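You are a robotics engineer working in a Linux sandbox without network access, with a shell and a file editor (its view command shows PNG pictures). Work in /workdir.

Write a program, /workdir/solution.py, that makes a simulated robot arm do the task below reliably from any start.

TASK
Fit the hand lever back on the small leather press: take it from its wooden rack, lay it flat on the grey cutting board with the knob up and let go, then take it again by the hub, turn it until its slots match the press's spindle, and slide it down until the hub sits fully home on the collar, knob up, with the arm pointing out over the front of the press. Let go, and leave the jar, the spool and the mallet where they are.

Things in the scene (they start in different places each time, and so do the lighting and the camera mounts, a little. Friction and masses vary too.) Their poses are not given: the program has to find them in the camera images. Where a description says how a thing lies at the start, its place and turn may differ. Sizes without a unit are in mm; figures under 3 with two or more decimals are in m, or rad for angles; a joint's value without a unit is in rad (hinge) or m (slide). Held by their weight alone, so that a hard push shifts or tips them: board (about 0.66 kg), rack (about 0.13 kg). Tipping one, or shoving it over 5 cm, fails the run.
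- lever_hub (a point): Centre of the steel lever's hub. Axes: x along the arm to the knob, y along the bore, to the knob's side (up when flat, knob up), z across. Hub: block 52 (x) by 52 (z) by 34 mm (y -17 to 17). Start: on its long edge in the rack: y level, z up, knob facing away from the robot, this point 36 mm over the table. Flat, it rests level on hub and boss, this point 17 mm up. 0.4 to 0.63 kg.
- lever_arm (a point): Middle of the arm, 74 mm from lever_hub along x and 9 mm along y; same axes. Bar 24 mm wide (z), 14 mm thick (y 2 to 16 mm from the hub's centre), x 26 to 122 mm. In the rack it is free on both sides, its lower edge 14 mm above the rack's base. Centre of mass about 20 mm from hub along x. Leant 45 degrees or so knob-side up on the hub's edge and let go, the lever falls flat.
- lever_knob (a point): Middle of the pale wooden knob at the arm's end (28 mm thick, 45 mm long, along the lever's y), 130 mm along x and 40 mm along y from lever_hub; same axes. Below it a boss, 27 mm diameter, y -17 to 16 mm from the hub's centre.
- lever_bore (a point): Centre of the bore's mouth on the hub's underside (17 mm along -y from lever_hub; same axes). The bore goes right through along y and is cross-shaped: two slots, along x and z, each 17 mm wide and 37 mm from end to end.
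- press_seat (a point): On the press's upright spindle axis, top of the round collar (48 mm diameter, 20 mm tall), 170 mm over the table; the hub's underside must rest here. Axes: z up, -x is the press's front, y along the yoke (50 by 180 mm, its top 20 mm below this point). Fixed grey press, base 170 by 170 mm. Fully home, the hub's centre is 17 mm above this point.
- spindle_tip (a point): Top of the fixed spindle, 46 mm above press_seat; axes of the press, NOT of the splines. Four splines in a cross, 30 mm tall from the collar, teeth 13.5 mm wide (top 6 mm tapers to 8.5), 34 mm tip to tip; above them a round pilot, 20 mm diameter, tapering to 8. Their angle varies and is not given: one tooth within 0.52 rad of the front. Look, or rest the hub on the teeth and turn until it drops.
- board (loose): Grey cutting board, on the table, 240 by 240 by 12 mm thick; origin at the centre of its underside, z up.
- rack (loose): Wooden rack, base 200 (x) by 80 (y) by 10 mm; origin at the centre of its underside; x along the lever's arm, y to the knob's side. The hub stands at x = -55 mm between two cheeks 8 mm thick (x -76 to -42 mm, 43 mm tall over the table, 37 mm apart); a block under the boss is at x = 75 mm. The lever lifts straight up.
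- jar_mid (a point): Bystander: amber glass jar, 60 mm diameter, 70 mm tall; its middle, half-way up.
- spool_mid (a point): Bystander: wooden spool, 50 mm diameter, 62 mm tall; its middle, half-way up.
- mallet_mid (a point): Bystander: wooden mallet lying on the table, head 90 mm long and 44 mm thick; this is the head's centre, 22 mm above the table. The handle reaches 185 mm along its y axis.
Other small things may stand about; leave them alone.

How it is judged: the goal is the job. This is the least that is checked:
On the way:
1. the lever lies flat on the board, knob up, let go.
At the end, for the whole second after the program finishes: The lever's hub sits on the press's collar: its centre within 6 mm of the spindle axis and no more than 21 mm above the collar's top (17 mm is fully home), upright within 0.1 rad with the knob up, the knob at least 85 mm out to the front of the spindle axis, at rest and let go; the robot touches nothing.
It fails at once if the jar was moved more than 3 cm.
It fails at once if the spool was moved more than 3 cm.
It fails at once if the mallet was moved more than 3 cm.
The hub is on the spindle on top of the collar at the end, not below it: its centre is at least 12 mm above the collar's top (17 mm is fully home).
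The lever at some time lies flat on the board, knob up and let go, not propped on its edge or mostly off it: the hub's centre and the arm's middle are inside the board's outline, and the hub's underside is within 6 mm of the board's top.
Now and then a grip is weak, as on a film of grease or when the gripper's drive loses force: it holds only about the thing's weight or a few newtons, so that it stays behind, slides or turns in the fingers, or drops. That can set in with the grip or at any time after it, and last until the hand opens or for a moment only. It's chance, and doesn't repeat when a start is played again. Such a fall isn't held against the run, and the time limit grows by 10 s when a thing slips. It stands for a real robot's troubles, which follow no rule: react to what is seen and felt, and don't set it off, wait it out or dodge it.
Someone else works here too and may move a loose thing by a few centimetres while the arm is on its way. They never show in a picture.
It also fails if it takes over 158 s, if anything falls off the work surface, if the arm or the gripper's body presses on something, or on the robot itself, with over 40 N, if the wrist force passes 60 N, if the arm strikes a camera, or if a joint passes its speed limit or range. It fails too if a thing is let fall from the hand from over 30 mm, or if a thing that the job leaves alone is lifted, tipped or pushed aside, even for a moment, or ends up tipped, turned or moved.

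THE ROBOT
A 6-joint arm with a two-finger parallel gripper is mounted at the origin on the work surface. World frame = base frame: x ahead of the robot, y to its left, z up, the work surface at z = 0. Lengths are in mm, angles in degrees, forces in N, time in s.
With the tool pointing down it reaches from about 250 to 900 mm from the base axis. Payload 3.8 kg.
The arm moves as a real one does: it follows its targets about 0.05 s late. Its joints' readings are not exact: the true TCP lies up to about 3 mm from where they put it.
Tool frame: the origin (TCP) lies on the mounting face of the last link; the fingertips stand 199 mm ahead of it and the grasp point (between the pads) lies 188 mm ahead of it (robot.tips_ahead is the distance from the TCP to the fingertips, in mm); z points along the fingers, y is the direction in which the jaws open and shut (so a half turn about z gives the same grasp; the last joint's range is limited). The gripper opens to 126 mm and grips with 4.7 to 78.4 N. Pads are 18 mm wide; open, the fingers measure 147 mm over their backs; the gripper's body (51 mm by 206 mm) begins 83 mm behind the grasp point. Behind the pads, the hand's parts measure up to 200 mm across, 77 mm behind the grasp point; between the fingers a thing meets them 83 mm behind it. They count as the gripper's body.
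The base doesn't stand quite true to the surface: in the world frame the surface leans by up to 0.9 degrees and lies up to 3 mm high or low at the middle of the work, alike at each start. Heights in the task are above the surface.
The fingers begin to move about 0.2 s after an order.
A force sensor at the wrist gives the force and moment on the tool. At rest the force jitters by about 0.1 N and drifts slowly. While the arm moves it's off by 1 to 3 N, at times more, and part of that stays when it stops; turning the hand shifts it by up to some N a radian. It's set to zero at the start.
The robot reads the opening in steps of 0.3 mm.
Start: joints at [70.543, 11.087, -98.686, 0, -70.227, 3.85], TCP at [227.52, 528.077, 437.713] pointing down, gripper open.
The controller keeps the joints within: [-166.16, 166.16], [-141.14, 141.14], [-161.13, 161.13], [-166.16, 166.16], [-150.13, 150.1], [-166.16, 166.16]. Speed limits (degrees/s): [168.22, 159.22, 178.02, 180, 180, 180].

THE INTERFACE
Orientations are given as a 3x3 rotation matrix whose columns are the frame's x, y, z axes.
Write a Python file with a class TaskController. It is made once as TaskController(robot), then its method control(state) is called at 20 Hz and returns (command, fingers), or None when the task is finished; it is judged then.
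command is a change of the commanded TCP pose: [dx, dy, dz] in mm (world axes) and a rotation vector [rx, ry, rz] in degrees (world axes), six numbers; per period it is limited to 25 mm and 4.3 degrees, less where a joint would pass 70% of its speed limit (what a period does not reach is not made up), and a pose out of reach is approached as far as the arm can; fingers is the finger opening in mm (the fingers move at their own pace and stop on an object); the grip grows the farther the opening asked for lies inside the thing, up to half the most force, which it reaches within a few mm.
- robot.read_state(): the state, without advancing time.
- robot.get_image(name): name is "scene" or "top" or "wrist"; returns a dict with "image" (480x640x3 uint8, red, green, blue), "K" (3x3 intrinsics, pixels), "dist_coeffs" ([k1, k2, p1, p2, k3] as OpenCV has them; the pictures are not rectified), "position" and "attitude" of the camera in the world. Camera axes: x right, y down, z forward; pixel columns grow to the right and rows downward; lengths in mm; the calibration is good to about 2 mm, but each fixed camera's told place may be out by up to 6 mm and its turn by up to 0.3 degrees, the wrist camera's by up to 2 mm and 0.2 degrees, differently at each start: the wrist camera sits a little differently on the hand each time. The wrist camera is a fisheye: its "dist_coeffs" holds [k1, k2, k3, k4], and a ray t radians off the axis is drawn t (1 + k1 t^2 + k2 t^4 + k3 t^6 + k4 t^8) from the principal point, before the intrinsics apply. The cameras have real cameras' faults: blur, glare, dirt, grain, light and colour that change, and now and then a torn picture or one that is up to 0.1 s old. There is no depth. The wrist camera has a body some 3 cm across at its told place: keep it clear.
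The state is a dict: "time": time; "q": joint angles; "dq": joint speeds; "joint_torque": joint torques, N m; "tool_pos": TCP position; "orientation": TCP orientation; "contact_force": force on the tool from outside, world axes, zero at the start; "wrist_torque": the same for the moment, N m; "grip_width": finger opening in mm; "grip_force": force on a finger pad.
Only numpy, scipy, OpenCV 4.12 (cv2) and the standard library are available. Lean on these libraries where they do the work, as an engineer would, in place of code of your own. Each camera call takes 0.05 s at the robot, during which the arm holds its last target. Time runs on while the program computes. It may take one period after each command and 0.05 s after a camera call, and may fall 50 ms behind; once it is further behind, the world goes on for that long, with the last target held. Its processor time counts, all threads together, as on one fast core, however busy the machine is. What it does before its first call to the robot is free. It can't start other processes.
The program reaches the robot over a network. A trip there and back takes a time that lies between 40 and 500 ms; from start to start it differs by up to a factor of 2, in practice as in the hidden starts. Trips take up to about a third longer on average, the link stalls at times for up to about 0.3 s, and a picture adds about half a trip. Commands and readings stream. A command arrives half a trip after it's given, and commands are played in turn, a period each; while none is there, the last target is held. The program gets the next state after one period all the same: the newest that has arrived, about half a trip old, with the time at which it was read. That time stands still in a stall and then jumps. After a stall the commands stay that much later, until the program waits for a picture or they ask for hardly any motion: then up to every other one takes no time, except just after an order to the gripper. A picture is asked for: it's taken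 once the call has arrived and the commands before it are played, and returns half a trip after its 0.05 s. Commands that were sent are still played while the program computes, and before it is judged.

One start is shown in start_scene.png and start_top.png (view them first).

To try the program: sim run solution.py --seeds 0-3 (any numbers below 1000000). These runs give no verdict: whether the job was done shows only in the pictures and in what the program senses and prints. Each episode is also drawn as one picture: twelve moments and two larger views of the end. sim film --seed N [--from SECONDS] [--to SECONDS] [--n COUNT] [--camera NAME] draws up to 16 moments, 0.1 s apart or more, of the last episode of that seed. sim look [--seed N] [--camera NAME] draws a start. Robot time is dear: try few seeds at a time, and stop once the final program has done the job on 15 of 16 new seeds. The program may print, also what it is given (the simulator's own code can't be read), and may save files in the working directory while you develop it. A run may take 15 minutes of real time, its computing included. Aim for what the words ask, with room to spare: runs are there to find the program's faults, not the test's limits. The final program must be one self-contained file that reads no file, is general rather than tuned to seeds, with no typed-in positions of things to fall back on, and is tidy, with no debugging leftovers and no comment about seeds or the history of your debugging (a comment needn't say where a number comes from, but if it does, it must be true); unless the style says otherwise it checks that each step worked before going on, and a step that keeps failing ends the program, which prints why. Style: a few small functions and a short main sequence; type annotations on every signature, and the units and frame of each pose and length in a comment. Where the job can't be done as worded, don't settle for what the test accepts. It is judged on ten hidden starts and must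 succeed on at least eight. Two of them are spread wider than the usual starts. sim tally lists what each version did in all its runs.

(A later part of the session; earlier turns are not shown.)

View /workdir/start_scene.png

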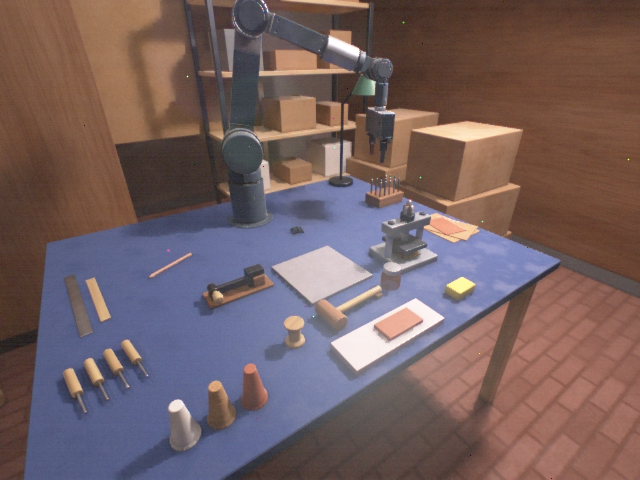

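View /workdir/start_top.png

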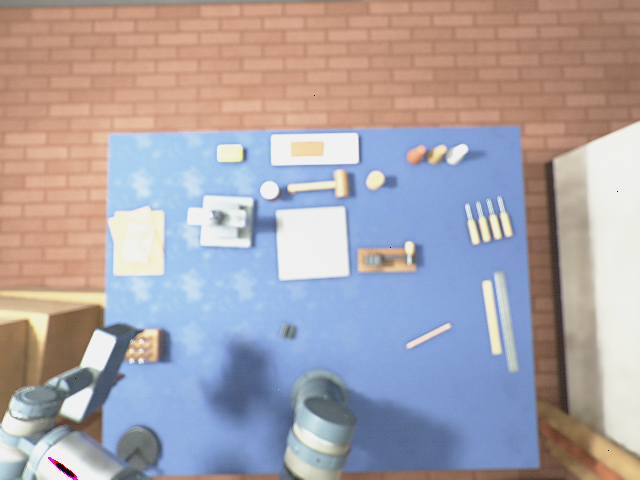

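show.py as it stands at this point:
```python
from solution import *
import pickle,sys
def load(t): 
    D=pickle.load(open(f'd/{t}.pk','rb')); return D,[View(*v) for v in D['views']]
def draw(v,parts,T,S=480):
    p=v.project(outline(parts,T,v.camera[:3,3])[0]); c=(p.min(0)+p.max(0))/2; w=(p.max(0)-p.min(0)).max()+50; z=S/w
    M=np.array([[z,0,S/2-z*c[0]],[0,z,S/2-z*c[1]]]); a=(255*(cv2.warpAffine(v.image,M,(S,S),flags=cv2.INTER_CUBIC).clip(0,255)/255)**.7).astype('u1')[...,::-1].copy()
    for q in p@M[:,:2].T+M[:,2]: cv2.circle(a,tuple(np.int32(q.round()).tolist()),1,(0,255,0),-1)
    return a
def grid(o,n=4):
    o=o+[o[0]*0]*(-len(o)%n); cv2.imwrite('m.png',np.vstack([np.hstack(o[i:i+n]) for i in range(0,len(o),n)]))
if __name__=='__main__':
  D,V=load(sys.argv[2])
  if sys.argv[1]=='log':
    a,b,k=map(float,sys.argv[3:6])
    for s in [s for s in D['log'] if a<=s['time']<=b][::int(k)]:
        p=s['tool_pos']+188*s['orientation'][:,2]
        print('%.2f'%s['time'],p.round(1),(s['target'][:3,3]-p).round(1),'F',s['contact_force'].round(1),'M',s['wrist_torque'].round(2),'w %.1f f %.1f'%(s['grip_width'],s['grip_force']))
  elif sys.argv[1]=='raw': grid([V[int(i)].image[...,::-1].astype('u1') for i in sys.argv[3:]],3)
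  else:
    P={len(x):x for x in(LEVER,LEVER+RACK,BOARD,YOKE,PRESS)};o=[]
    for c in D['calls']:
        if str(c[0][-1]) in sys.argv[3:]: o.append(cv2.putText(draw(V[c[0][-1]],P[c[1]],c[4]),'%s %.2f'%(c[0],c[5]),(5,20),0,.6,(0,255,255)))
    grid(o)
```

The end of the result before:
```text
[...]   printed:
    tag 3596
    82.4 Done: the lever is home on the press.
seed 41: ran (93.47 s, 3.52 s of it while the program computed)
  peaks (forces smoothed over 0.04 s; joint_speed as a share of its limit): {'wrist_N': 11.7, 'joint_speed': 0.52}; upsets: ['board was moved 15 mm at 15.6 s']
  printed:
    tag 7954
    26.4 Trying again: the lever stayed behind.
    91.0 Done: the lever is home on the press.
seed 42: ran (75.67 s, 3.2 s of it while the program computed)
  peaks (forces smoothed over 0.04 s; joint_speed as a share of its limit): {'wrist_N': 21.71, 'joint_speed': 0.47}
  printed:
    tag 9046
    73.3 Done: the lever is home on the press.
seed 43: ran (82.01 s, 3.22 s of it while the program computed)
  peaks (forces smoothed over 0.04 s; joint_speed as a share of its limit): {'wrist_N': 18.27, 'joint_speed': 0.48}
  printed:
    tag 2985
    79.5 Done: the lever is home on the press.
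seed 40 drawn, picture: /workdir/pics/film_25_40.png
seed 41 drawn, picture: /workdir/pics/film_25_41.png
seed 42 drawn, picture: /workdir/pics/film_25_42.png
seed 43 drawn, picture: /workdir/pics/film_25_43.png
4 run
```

```bash
cd /workdir; cat dev.py - > wig.py <<'E'
_st=spline_turn
def spline_turn(v,p): return _st(v,p)+19
E
sim run wig.py --seeds 44; f=$(ls -t d/*.txt|head -1); sed -n '/> slide_home/,$p' $f; t=$(basename $f .txt); python3 - <<E
from show import *
D,V=load('$t')
for s in D['log'][-620::16]:
    p=s['tool_pos']+188*s['orientation'][:,2]
    print('%.1f'%s['time'],p.round(1),round(heading(s['orientation'][:,0]),1),s['contact_force'].round(1),s['wrist_torque'].round(2),round(s['grip_width'],1))
E
for t in 3596 7954 9046 2985 4953 3082 9324 8388; do echo $t spl $(grep spline_turn d/$t.txt|awk '{print $4}') press $(grep -B1 spline_turn d/$t.txt|grep refine|awk '{print $4}') sight $(grep -B2 '< sight' d/$t.txt|grep -e search -e refine|awk '{print $4}') pick $(grep -A2 '> pick' d/$t.txt|grep refine|awk '{print $4}'); done
```

```bash
cd /workdir; wc -l solution.py; awk 'length>100{print FILENAME": "FNR}' solution.py; cat c_task.py
```

```text
seed 44: stopped at 168.01 s: out of time (168.01 s, 4.58 s of it while the program computed)
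  peaks (forces smoothed over 0.04 s; joint_speed as a share of its limit): {'wrist_N': 55.82, 'joint_speed': 0.51}
  printed:
    tag 7101
    81.3 Trying again: the arm did not reach its target.
    132.1 Trying again: the arm did not reach its target.
seed 44 drawn, picture: /workdir/pics/film_26_44.png
1 run
67.4 v14 > slide_home
67.4 v14 > feel_down
72.0 v14 < feel_down True
73.6 v14 > feel_down
74.8 v14 < feel_down True
81.3 v14 PRINT Trying again: the arm did not reach its target.
82.2 v14 > lay_down
87.3 v14 > feel_down
95.0 v14 < feel_down True
95.0 v14 > release
96.5 v14 < release None
98.0 v14 < lay_down 423.7 -17.5 31.6 / -51.7 0.0 90.0
98.0 v14 > sight_lever
100.1 v15   refine 0.87 422.8 -18.9 30.7 / -51.6 -0.2 89.4
100.1 v15   search 0.59 423.7 -19.5 31.6 / -51.7 0.0 90.0
100.1 v15   refine 0.87 422.8 -18.9 30.7 / -51.6 -0.2 89.5
100.1 v15 < sight_lever 422.8 -18.9 30.7 / -51.6 -0.2 89.5
100.1 v16   search 0.79 451.6 -52.8 2.6 / -15.4 0.1 -0.1
100.1 v16   refine 1.00 451.6 -52.8 2.6 / -15.4 0.1 -0.1
100.1 v16   lies_on_board True
100.1 v16   is_home False
100.1 v16   lies_on_board True
100.1 v16 > pick
103.9 v17   refine 0.92 423.2 -19.3 30.9 / -51.5 -0.2 89.5
106.3 v18   refine 0.90 423.1 -19.1 31.4 / -51.3 -0.7 89.4
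106.3 v18 > grip
108.3 v18 < grip None
110.0 v18 < pick 422.8 -18.9 30.7 / -51.6 -0.2 89.5; 17.0 2.0 0.0 / 180.0 0.0 90.0; 49; 55; True
110.0 v18 > carry_to_spindle
110.0 v19   refine 0.94 421.8 -20.3 60.9 / -51.3 -0.8 89.3
110.0 v19   refine 0.61 423.4 -21.3 64.0 / -51.8 11.2 88.6
110.0 v19   refine 0.85 421.9 -20.7 57.7 / -51.7 -0.4 88.9
110.0 v19   refine 0.74 421.9 -20.9 58.6 / -51.7 2.9 88.8
110.0 v19   refine 0.47 423.5 -20.2 39.0 / -51.6 -7.1 89.7
110.0 v19   refine 0.60 420.6 -19.5 46.0 / -51.9 9.1 88.4
110.0 v19   measure_grasp 17.5 1.5 -2.2 / 179.6 0.3 89.8
114.6 v20   refine 0.85 563.0 338.2 259.3 / -118.2 -0.0 89.6
114.6 v20   refine 0.63 562.1 336.9 261.3 / -118.2 10.8 90.2
114.6 v20   refine 0.71 562.7 337.8 255.7 / -118.3 0.7 89.2
114.6 v20   refine 0.75 562.7 337.9 256.0 / -118.4 4.0 89.6
114.6 v20   refine 0.54 562.2 337.1 239.4 / -118.5 -3.8 89.9
114.6 v20   refine 0.64 562.7 338.8 242.3 / -119.4 10.9 86.2
114.6 v20   measure_grasp 17.1 1.1 -1.6 / -179.5 0.2 90.2
117.0 v20 < carry_to_spindle 557.1 321.6 185.9 / 61.5 1.0 0.8
117.0 v20 > slide_home
117.0 v20 > feel_down
121.1 v20 < feel_down True
122.8 v20 > feel_down
125.5 v20 < feel_down True
132.1 v20 PRINT Trying again: the arm did not reach its target.
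133.1 v20 > lay_down
137.8 v20 > feel_down
145.2 v20 < feel_down True
145.2 v20 > release
146.6 v20 < release None
148.1 v20 < lay_down 423.7 -17.5 31.6 / -51.7 0.0 90.0
148.1 v20 > sight_lever
150.3 v21   refine 0.89 421.6 -18.7 30.4 / -51.8 -0.1 89.4
150.3 v21   search 0.59 421.7 -19.5 31.6 / -51.7 0.0 90.0
150.3 v21   refine 0.89 421.6 -18.8 30.3 / -51.8 -0.1 89.3
150.3 v21 < sight_lever 421.6 -18.8 30.3 / -51.8 -0.1 89.3
150.3 v22   search 0.79 451.6 -52.8 2.6 / -15.4 0.1 -0.1
150.3 v22   refine 1.00 451.7 -52.7 2.6 / -15.4 0.2 -0.1
150.3 v22   lies_on_board True
150.3 v22   is_home False
150.3 v22   lies_on_board True
150.3 v22 > pick
154.2 v23   refine 0.92 422.1 -19.4 29.8 / -51.8 -0.1 89.4
156.6 v24   refine 0.90 421.9 -19.1 31.3 / -51.5 -0.5 89.3
156.6 v24 > grip
158.6 v24 < grip None
124.9 [557.8 320.3 216. ] 67.4 [ -8.5 -11.6  26.7] [-2.01  1.47 -0.02] 51.7
125.8 [557.7 320.2 215.7] 67.5 [ -7.7 -11.8  29. ] [-2.1   1.29 -0.05] 51.7
126.5 [557.5 320.2 215.6] 67.1 [-5.6 -7.7 24.8] [-1.18  0.93  0.01] 51.7
127.3 [556.1 320.5 214.4] 55.6 [-9.2  8.1  6.1] [2.06 2.13 0.  ] 51.7
128.1 [556.1 320.5 214.4] 55.6 [-9.3  8.   6. ] [ 2.08  2.14 -0.  ] 51.7
128.9 [556.1 320.5 214.4] 55.6 [-9.2  8.   5.9] [2.08 2.13 0.01] 51.7
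129.8 [556.1 320.5 214.4] 55.6 [-9.1  8.1  6. ] [2.06 2.15 0.01] 51.7
130.6 [554.  321.5 223.5] 55.3 [ 0.3 -0.6 -5.1] [ 0.   -0.02  0.02] 51.7
131.4 [553.2 322.4 223.7] 55.4 [ 0.2 -0.6 -5.3] [ 0.01 -0.03  0.02] 51.7
132.1 [553.7 322.8 224.3] 55.4 [-0.2 -0.4 -5.2] [ 0.01 -0.02  0.  ] 51.7
132.9 [552.9 322.8 233.5] 55.4 [ 0.2  0.2 -6. ] [-0.02 -0.04 -0.  ] 51.7
133.7 [553.6 323.4 294.9] 55.4 [ 0.4 -0.2 -5.2] [-0.01 -0.04 -0.01] 51.7
134.6 [512.8 215.9 295.6] 79.0 [-0.5 -0.7 -3.6] [ 0.05 -0.03  0.  ] 51.7
135.4 [444.3   4.6 296.7] 121.8 [-3.2  0.8 -6.6] [ 0.05 -0.02 -0.02] 51.7
136.1 [434.  -30.  295.2] 128.3 [-2.5 -0.5 -5.2] [-0.01  0.   -0.01] 51.7
136.9 [435.9 -31.  239.6] 128.3 [-1.4  0.4 -4.1] [ 0.01  0.01 -0.03] 51.7
137.8 [434.  -31.   69.8] 128.3 [-2.3 -0.5 -5. ] [ 0.01  0.04 -0.01] 51.7
138.5 [434.1 -31.   68.2] 128.3 [-2.3 -0.1 -5.4] [-0.01  0.01 -0.03] 51.7
139.3 [435.8 -31.   64. ] 128.4 [-2.2 -0.1 -5.3] [ 0.01  0.03 -0.04] 51.7
140.1 [434.1 -31.   59. ] 128.4 [-2.1 -0.3 -5. ] [ 0.    0.02 -0.03] 51.7
141.0 [434.  -31.   54.7] 128.4 [-2.2  0.  -5.5] [ 0.03  0.   -0.03] 51.7
141.8 [434.5 -31.   50.6] 128.3 [-2.1 -0.3 -5. ] [ 0.02 -0.05 -0.03] 51.7
142.6 [434.6 -31.   45.6] 128.3 [-2.3 -0.2 -5.7] [ 0.02  0.02 -0.03] 51.7
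143.4 [434.7 -30.7  40.5] 128.3 [-2.5 -0.1 -5.1] [ 0.01  0.   -0.04] 51.7
144.2 [434.5 -30.7  36.5] 128.3 [-0.9  0.  -1. ] [-0.36 -0.47  0.06] 51.7
145.0 [434.2 -30.7  33.2] 128.3 [-1.4 -0.2 -0.6] [-0.43 -0.46  0.06] 51.7
145.8 [434.5 -30.7  32.5] 128.3 [-8.4  5.8 55.1] [0.47 1.93 0.08] 51.7
146.6 [433.7 -30.7  31.9] 128.3 [-1.8 -0.2 -0.5] [-0.   -0.01 -0.01] 69.8
147.4 [433.4 -31.   34.5] 128.3 [-2.1 -0.1 -0.8] [-0.   -0.01 -0.03] 71.6
148.2 [434.3 -31.   71.1] 128.3 [-2.4 -0.  -0.3] [ 0.02 -0.01 -0.02] 71.6
149.0 [433.7 -31.  106.1] 128.3 [-2.6  0.2  0.1] [ 0.01 -0.   -0.03] 99.1
149.8 [464.8 -79.9 133.6] 128.4 [-2.3 -1.1 -0.6] [-0.03 -0.02 -0.02] 100.1
152.6 [ 483.9 -112.8  131.9] 128.3 [-2.2 -0.3 -0.3] [ 0.01  0.01 -0.02] 100.1
153.4 [464.7 -82.8 113.8] 128.1 [-1.8  0.3  0.2] [-0.   -0.   -0.03] 100.1
154.2 [432.5 -31.2  82.3] 128.3 [-1.7 -0.7 -0.3] [-0.01 -0.01 -0.01] 100.1
155.9 [436.2 -31.3  77.3] 128.3 [-2.2 -0.5 -0.1] [ 0.01 -0.09 -0.03] 100.1
157.4 [431.8 -32.3  31.9] 128.2 [-2.1 -0.3 -0.3] [ 0.01 -0.01 -0.03] 100.1
158.2 [432.1 -32.3  32.4] 128.2 [-2.4 -0.1 -0.4] [ 0.02 -0.01 -0.03] 59.1
159.0 [432.2 -32.3  32.4] 128.2 [-2.5  0.6  5. ] [ 0.14 -0.   -0.04] 51.7
3596 spl 8.5 8.0 press 0.87 0.83 sight 0.67 0.86 0.51 0.91 0.50 0.77 pick 0.92 0.94 0.89 0.83
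7954 spl -9.0 -9.5 press 0.88 0.83 sight 0.67 0.77 0.66 0.77 0.53 0.84 0.53 0.80 pick 0.80 0.72 0.82 0.69 0.96 0.95
9046 spl 9.0 9.0 press 0.84 0.76 sight 0.70 0.86 0.49 0.84 0.52 0.83 pick 0.82 0.72 0.84 0.82
2985 spl -13.0 -13.5 press 0.88 0.85 sight 0.70 0.82 0.56 0.84 0.55 0.86 pick 0.86 0.73 0.89 0.92
4953 spl 29.0 29.0 press 0.90 0.83 sight 0.62 0.85 0.48 0.97 0.56 0.87 0.47 0.78 pick 0.68 0.58 0.70 0.84 0.83
3082 spl 6.5 6.0 press 0.78 0.77 sight 0.60 0.81 0.58 0.87 0.55 0.76 0.55 0.85 0.55 0.81 pick 0.62 0.92 0.86 0.79 0.95 0.87 0.77
9324 spl 16.0 15.5 press 0.88 0.86 sight 0.65 0.73 0.58 0.81 0.57 0.89 0.45 0.77 pick 0.79 0.69 0.77 0.70 0.89 0.87
8388 spl -23.5 -23.5 press 0.90 0.86 sight 0.61 0.89 0.59 0.86 0.53 0.84 pick 0.78 0.88 0.87 0.80
```

```text
903 solution.py
solution.py: 242
# ---------------------------------------------------------------- finding things

WORK_X = 520  # mm, world x of the middle of the area that is searched
FOUND, SURE = 0.55, 0.74  # shares of an outline that are enough, and that end a search
LEVEL = (10, 10, 4, 0.3, 0.3, 10)  # slack (mm, degrees) of a thing that stands level
LOOSE = (10, 10, 6, 3, 3, 10)  # of one that may lean a little
FREE = (15, 15, 20, 15, 15, 15)  # and of one that may lie any way
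# The ways the lever can rest, over a point of the table: flat, on either edge, knob down.
FLAT = pose((0, 0, 17), roll=90)
RESTS = [FLAT, pose((0, 0, 26)), pose((0, 0, 26), roll=180), pose((0, 0, 24), 0, -17, -90)]


def spot(view: View, parts: Sequence[Part], guess: Array, slack: ArrayLike,
         beside: Sequence[Part] = ()) -> Match:
    """Find a thing within some centimetres of a pose; the parts beside it help to know it."""
    rough = search(view, [*parts, *beside], guess, 70, range(-24, 25, 3), 2)
    fine = refine([view], parts, rough.pose, slack)
    return Match(fine.score * min(1, rough.score / 0.3), fine.pose)


def find(views: Sequence[View], parts: Sequence[Part], rest: Array, turns: range) -> Match:
    """Search each view of the work area for a thing, and test the finds in the last view."""
    finds = []
    for view in views:
        strips = [search(view, parts, moved(rest, (WORK_X, y, 0)), (290, 140), turns, 6)
                  for y in (-390, -130, 130, 390)]
        finds.append(spot(views[-1], parts, max(strips, key=lambda m: m.score).pose, LEVEL))
        if finds[-1].score > SURE:
            break
    return max(finds, key=lambda m: m.score)


def survey(arm: Arm) -> Steps:
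    """Returns rough poses of the racked lever, the board and the press."""
    top = View(arm.robot.get_image("top"))
    for aside in (0, 200, -200):
        yield from arm.move(arm.viewpoint(np.array([WORK_X - 30, aside, 0]), 0, 350))
        views = [top, arm.look()]
        # The press looks alike from both sides; the one that faces the robot is its front.
        finds = [find(views, LEVER + RACK, pose((0, 0, 36), -90), range(-72, 73, 8)),
                 find(views, BOARD, pose(), range(-45, 45, 6)),
                 find(views, PRESS, pose((0, 0, 170)), range(-64, 65, 8))]
        if min(found.score for found in finds) > FOUND:
            return [found.pose for found in finds]
    raise StepFailed("the rack, the board and the press were not all found")


def measure_spindle(arm: Arm, press: Array) -> Steps:
    """Returns the pose that the lever has when it is home.

    The last picture is taken with the hand turned as it will be to fit the lever, so that
    the camera mount's error is the same for the spindle as for the hub in the hand.
    """
    yaw, turns = heading(press[:, 0]), []
    for _ in range(5):
        yield from arm.travel(arm.viewpoint(press[:3, 3], yaw, 205 if turns else CLEAR), 0)
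        views = [arm.look(), arm.look()]
        found = refine(views, YOKE, spot(views[0], PRESS, press, LEVEL).pose, LEVEL)
        if found.score > FOUND:
            press = found.pose
            turns.append(spline_turn(views, press))
            yaw = heading(press[:, 0]) + turns[-1]
            if len(turns) > 1 and abs(turns[-1] - turns[-2]) < 5:
                return press @ pose(yaw=turns[-1] + 180) @ FLAT
    raise StepFailed("the spindle could not be measured")


def study_lever(arm: Arm, rough: Array) -> Steps:
    """Match a lever that may lean any way, from two pictures taken on either side of it."""
    level, views = pose(rough[:3, 3], heading(rough[:, 0])), []
    for aside in (60, -30):
        above = apply(level, (55, aside, 0))
        yield from arm.move(arm.viewpoint(above, heading(arm.target[:, 0]), CLEAR - 20))
        views.append(arm.look())
    fits = [refine(views, LEVER, rough, FREE)]
    for roll in range(-90, 270, 30):
        for z, pitch in ((30, -6), (58, 8)):
            guess = at_height(level, z) @ pose(pitch=pitch, roll=roll)
            guess = search(views[-1], LEVER, guess, 45, range(-20, 21, 5), 3).pose
            fits.append(refine(views, LEVER, guess, FREE))
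    best = sorted(fits, key=lambda m: m.score)[-3:]
    return max((refine(views, LEVER, m.pose, FREE) for m in best), key=lambda m: m.score)


def find_lost_lever(arm: Arm, near: Array, last: Array, beside: Sequence[Part],
                    home: Array) -> Steps:
    """Search where the lever last lay, on the spindle and all round; returns its pose."""
    site = near[:2, 3]
    lookouts = [(site, heading(arm.target[:, 0])), (0.75 * site, heading(site) + 70),
                ((WORK_X, 0), 0)]  # middle of the search (mm) and the hand's yaw (degrees), world
    for place, yaw in lookouts:
        hand = pose((*place, CLEAR + 40), yaw) @ pose((-160, 0, 0))  # out of its own blind side
        hand[:2, 3] *= np.clip(np.linalg.norm(hand[:2, 3]), 330, 780) / np.linalg.norm(hand[:2, 3])
        yield from arm.travel(hand)
        view, below = arm.look(), (*place, 6)
        guesses = [last, home, moved(home, (0, 0, 27))]
        guesses += [search(view, LEVER, moved(rest, below), 330, range(0, 360, 9), 5).pose
                    for rest in RESTS]
        found = max(spot(view, LEVER, last, LOOSE, beside),
                    *(spot(view, LEVER, guess, LOOSE) for guess in guesses), key=lambda m: m.score)
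        if 0.48 < found.score < SURE and 280 < np.linalg.norm(found.pose[:2, 3]) < 780:
            found = yield from study_lever(arm, found.pose)
        if found.score > 0.64:
            return found.pose
    raise Hopeless("the lever is nowhere to be seen")


def lies_on_board(lever: Array, board: Array) -> bool:
    """Whether the lever is flat on the board, knob up, with hub and arm well inside its edges."""
    points = apply(np.linalg.inv(board) @ lever, [(0, -17, 0), (74, -17, 0)])  # mm, board frame
    return bool(lever[2, 1] > 0.99 and np.abs(points[:, :2]).max() < 108
                and abs(points[0, 2] - 12) < 8)


def is_home(lever: Array, home: Array) -> bool:
    """Whether the lever sits on the collar, in line with the teeth."""
    error = difference(home, lever)
    return bool(np.linalg.norm(error[:2]) < 5 and -12 < error[2] < 8
                and np.linalg.norm(error[3:5]) < 5 and abs(error[5]) < 15)


# ---------------------------------------------------------------- choosing grasps and places

LEAN = 50  # degrees from standing on edge, at which the lever is let go to fall flat


class Hold(NamedTuple):
    lever: Array  # the pose that the lever takes when the fingers have closed
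    grasp: Array  # pose of the grasp frame in the lever frame
    widths: tuple[float, float]  # mm, least and most finger opening on the lever
    exact: bool  # whether the lever is held squarely by the hub


def is_on_edge(lever: Array) -> bool:
    """Whether fingers from above would bring the lever on edge rather than flat."""
    return abs(lever[2, 1]) < 0.8


def above(lever: Array) -> Array:
    """The turn (lever frame) that points z through the lever's uppermost side."""
    if is_on_edge(lever):
        return pose(roll=0 if lever[2, 2] > 0 else 180)
    return pose(roll=-90 if lever[2, 1] > 0 else 90)


def choose_hold(lever: Array, goal: Array) -> Hold:
    """A hold from above, near the centre of mass, that the last joint can take to a goal pose."""
    top = lever @ above(lever)
    askew = np.degrees(np.arctan2(top[2, 1], top[2, 2]))
    if abs(askew) > 15:  # leaning on something: by the arm, which may right itself in the fingers
        neck = pose((39, 9, 0))
        hold = Hold(lever @ neck @ pose(roll=-askew) @ np.linalg.inv(neck),
                    neck @ above(lever), (11, 31), False)
    elif is_on_edge(lever):  # by the end of the hub that stands out of the rack's cheeks
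        hold = Hold(lever, above(lever) @ pose((25, 0, 18)), (31, 37), True)
    else:
        hold = Hold(lever, above(lever) @ pose((17, 0, 2)), (49, 55), True)
    # With a half turn the camera is on the side away from the lever's arm, as the press needs.
    grasps = [grasp for grasp in (hold.grasp @ pose(yaw=180), hold.grasp)
              if abs(twist(hold.lever @ grasp)) < 152]
    if is_on_edge(lever):
        grasps.sort(key=lambda grasp: abs(twist(goal @ grasp)))
    return hold._replace(grasp=grasps[0])


def clears_press(hand: Array, press: Array) -> bool:
    """Whether the hand can come straight down to a pose of its grasp frame beside the press."""
    body = [(x, y, 77) for x in (-26, 0, 26) for y in np.linspace(-103, 103, 15)]  # mm, grasp frame
    tips = [(x, y, -11) for x in (-9, 9) for y in (-62, 62)]
    x, y, z = apply(np.linalg.inv(press) @ hand, body + tips).T
    in_yoke = (np.abs(x) < 31) & (np.abs(y) < 96) & (z < -12)
    return not (in_yoke | ((np.hypot(x, y) < 30) & (z < 52))).any()


def swung_clear(hold: Hold, press: Array) -> Hold:
    """The hold, swung about the jaws' axis as far as it takes to keep the hand off the press."""
    for swing in (0, 15, -15, 30, -30, 42, -42):
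        grasp = hold.grasp @ pose(pitch=swing)
        if clears_press(hold.lever @ grasp, press):
            return hold._replace(grasp=grasp, exact=hold.exact and swing == 0)
    raise Hopeless("the lever lies too near the press to be taken")


def place_on_board(lever: Array, board: Array, home: Array, lean: float = LEAN) -> Array:
    """The lever's pose when it is let go on the board: flat, or leant if it is held on edge.

    It lies aslant, so that a leant hand is away from the press and the wrist is not stretched.
    """
    side = np.sign(wrap(heading(home[:, 3]) - heading(board[:, 3])))
    outward = heading(board[:, 3]) + 45 * side
    if is_on_edge(lever):
        up = np.sign(lever[2, 2])
        lying = pose(yaw=outward - 90 * up, roll=90 - up * (90 - lean))
    else:
        lying = pose(yaw=outward - 90, roll=90)
    hub = apply(board, (0, 0, 12)) - 45 * lying[:3, 0]
    away = np.r_[hub[:2] - home[:2, 3], 0]
    hub += away * max(0, 235 / np.linalg.norm(away) - 1) + 30 * np.r_[lying[:2, 1], 0]
    lowest = min(apply(lying, part.corners)[:, 2].min() for part in LEVER)
    return moved(lying, hub - (0, 0, lowest))


# ---------------------------------------------------------------- handling the lever

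LIFT = 29  # mm, the first lift, after which the grip is checked


def sight_lever(arm: Arm, guess: Array, yaw: float, beside: Sequence[Part], press: Array) -> Steps:
    """Look straight down on the lever, the hand at a world yaw (degrees); returns its pose."""
    goal = arm.viewpoint(apply(guess, (45, 0, 0)), yaw, guess[2, 3] + 100)
    if not clears_press(goal, press):
        goal = at_height(goal, CLEAR)
    near = np.linalg.norm(difference(arm.target, goal)[:2]) < 130
    yield from arm.travel(goal, max(goal[2, 3], arm.target[2, 3] if near else CLEAR))
    for _ in range(2):
        view = arm.look()
        unmoved = refine([view], LEVER, guess, LOOSE)
        found = max(spot(view, LEVER, guess, LOOSE, beside),
                    Match(unmoved.score - 0.08, unmoved.pose), key=lambda m: m.score)
        if found.score > FOUND:
            return found.pose
    raise Lost("the lever is not where it was expected", guess)


def pick(arm: Arm, lever: Array, hold: Hold, stray: bool, least_score: float) -> Steps:
    """Take the lever and lift it, unless it is seen to have moved; returns the hold as taken.

    A stray lever may lie next to anything, so the fingers feel their way down to it.
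    """
    hand = hold.lever @ hold.grasp
    for height in (35,) if stray else (50, 0):
        yield from arm.move(hand @ pose((0, 0, height)), 150)
        found = refine([arm.look()], LEVER, lever, (4, 4, 4, 1, 1, 2))
        if found.score < least_score or np.linalg.norm(difference(lever, found.pose)[:2]) > 4:
            raise StepFailed("the lever seems to have moved")
    if stray:
        yield from arm.glide(at_height(hand, arm.target[2, 3]))
        yield from arm.feel_down(hand[2, 3], overrun=-2)
        yield from arm.glide(moved(arm.target, (0, 0, 1)))
        hold = hold._replace(grasp=np.linalg.inv(hold.lever) @ arm.target)
    yield from arm.grip(*hold.widths)
    try:
        yield from arm.move(moved(arm.target, (0, 0, LIFT)), 60)
    except Lost as lost:
        raise StepFailed("the lever stayed behind") from lost
    return hold


def lay_down(arm: Arm, grasp: Array, goal: Array, board: Array, gap: float) -> Steps:
    """Set the lever down by feel over the last gap mm; returns the flat pose it should take."""
    hand, over = goal @ grasp, max(135, arm.target[2, 3])
    lean = difference(pose(yaw=heading(hand[:, 0])), hand)[3:]
    yield from arm.travel(at_height(moved(hand, (0, 0, 0), -0.55 * lean), over), over)
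    yield from arm.move(moved(hand, (0, 0, gap)))
    if not (yield from arm.feel_down(hand[2, 3], 6)):
        raise StepFailed("the lever did not meet the board")
    yield from arm.release(arm.held_width + 20)
    yield from arm.glide(arm.target @ pose((0, 0, 45)), 45)
    arm.fingers = OPEN
    under = at_height(moved(goal, -30 * goal[:3, 1]), board[2, 3] + 12)
    return pose(under[:3, 3], heading(goal[:, 0])) @ FLAT


def measure_grasp(arm: Arm, grasp: Array, slide: float, sag: float) -> Optional[Array]:
    """The true grasp (lever frame) of the flat lever; None if over slide mm or sag degrees off."""
    for _ in range(2):
        view, hand = arm.look(), arm.measured()
        slips = [pose((0, 0, z), pitch=pitch) for z in (0, -10, -22) for pitch in (0, -14)]
        fits = [refine([view], LEVER, hand @ slip @ np.linalg.inv(grasp), (4, 4, 4, 4, 4, 1))
                for slip in slips]
        found = next(m for m in fits if m.score > max(m.score for m in fits) - 0.07)
        error = difference(grasp, np.linalg.inv(found.pose) @ hand).reshape(2, 3)
        if found.score > 0.5 and (np.linalg.norm(error, axis=1) < (slide, sag)).all():
            return np.linalg.inv(found.pose) @ hand
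    return None


def carry_to_spindle(arm: Arm, grasp: Array, home: Array) -> Steps:
    """Bring the lifted lever just over the spindle; returns the hand's pose with the lever home."""
    if measure_grasp(arm, grasp, 8, 4) is None:
        if (yield from arm.feel_down(arm.target[2, 3] - LIFT, 6)):
            yield from arm.release()
        raise StepFailed("the lever slides in the fingers")
    yield from arm.travel(at_height(home @ grasp, CLEAR))
    true_grasp = measure_grasp(arm, grasp, 18, 20)
    if true_grasp is None:
        raise StepFailed("the lever has shifted in the fingers")
    servo_error = difference(arm.measured(), arm.target)[:2]
    yield from arm.move(moved(home @ true_grasp, (*servo_error, 48)))
    return home @ true_grasp


def slide_home(arm: Arm, seat: Array, home: Array) -> Steps:
    """Lower the hand to the pose seat, turning the hub if it stops on the teeth, and let go."""
    for turn in (6, -12, 18, -24, 32, -40, 0):
        yield from arm.feel_down(seat[2, 3], 9, yielding=True)
        if arm.measured()[2, 3] - seat[2, 3] < 9:
            yield from arm.release()
            return
        yield from arm.glide(moved(arm.target, (0, 0, 3)))
        yield from arm.move(moved(home, (0, 0, 0), (0, 0, turn)) @ np.linalg.inv(home) @ arm.target)
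    raise StepFailed("the hub does not go down over the teeth")


# ---------------------------------------------------------------- the job

class Job:
    """What is known of the scene (world poses), and the steps that change it."""

    def __init__(self, arm: Arm, lever: Array, board: Array, press: Array, home: Array) -> None:
        self.arm, self.lever, self.board, self.press, self.home = arm, lever, board, press, home
        self.beside: Sequence[Part] = RACK
        self.hold = choose_hold(lever, self.place())
        self.was_laid = False

    def place(self, lean: float = LEAN) -> Array:
        """The pose in which to let the lever go on the board."""
        return place_on_board(self.lever, self.board, self.home, lean)

    def observe(self) -> Steps:
        """Update the poses of the lever and, if it is near, the board."""
        hold = choose_hold(self.lever, self.place())
        yaw = heading((hold.lever @ hold.grasp)[:, 0])
        self.lever = yield from sight_lever(self.arm, self.lever, yaw, self.beside, self.press)
        if self.lever[2, 1] < -0.8:
            raise Hopeless("the lever lies knob down, and the hand cannot turn it over")
        if not self.beside and np.linalg.norm(difference(self.board, self.lever)[:3]) < 200:
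            board = spot(self.arm.look(), BOARD, self.board, LEVEL)
            self.board = board.pose if board.score > FOUND else self.board
        self.was_laid |= lies_on_board(self.lever, self.board)

    def take(self, confirmed: bool) -> Steps:
        """Pick the lever up; a pose confirmed by two sightings needs less proof on the way."""
        hold = swung_clear(choose_hold(self.lever, self.place()), self.press)
        stray = not (hold.exact and (self.beside or lies_on_board(self.lever, self.board)))
        self.hold = hold
        self.hold = yield from pick(self.arm, self.lever, hold, stray, 0.3 if confirmed else 0.5)

    def can_fit(self) -> bool:
        """Whether the lever has lain on the board and is now held as the press needs it."""
        return (self.was_laid and self.hold.exact and not is_on_edge(self.lever)
                and abs(twist(self.home @ self.hold.grasp)) < 110)

    def put_on_board(self, sure: bool) -> Steps:
        """Lay the held lever down, with more room if it is not sure how it sits in the hand."""
        goal, gap = self.place(), 16 if sure else 36
        if abs(twist(goal @ self.hold.grasp)) > 90:  # the hand cannot lean so: stand it up first
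            goal = self.place(lean=0)
        elif 19 < self.arm.held_width < 31:  # held across the arm's corners, it leans already
            goal = self.place(lean=15)
        self.lever = yield from lay_down(self.arm, self.hold.grasp, goal, self.board, gap)
        self.beside = []

    def put_on_press(self) -> Steps:
        """Fit the held lever on the spindle."""
        seat = yield from carry_to_spindle(self.arm, self.hold.grasp, self.home)
        yield from slide_home(self.arm, seat, self.home)
        self.lever, self.beside = self.home, []

    def recover(self, trouble: StepFailed) -> Steps:
        """Get back to an empty hand and a lever whose place is known."""
        yield from self.arm.back_off()
        if self.arm.held_width:
            yield from self.put_on_board(sure=False)
        elif isinstance(trouble, Lost):
            last = self.lever
            self.lever = yield from find_lost_lever(self.arm, trouble.near, last, self.beside,
                                                    self.home)
            if np.linalg.norm(difference(last, self.lever)) > 14:
                self.beside = []


def main(arm: Arm) -> Steps:
    """Look at the lever and do what its state calls for, until it is seen to be home."""
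    lever, board, press = yield from survey(arm)
    home = yield from measure_spindle(arm, press)
    job, trouble = Job(arm, lever, board, press, home), None
    for _ in range(10):
        try:
            if trouble:
                yield from job.recover(trouble)
            before = job.lever
            yield from job.observe()
            if job.was_laid and is_home(job.lever, home):
                return
            unmoved = np.linalg.norm(difference(before, job.lever)[:2]) < 3
            yield from job.take(confirmed=bool(trouble and unmoved))
            yield from job.put_on_press() if job.can_fit() else job.put_on_board(job.hold.exact)
            trouble = None
        except StepFailed as failure:
            print(f"Trying again: {failure}.")
            trouble = failure
    raise Hopeless(f"the lever is not home after ten rounds (last trouble: {trouble})")


class TaskController:
    """Runs the job, one command per control period."""

    def __init__(self, robot: Any) -> None:
        self.arm = Arm(robot)
        self.steps = main(self.arm)

    def control(self, state: dict) -> Optional[Command]:
        self.arm.state = state
        try:
            return next(self.steps)
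        except StopIteration:
            print("Done: the lever is home on the press.")
        except (StepFailed, Hopeless) as trouble:
            print(f"Giving up: {trouble}.")
        return None
```

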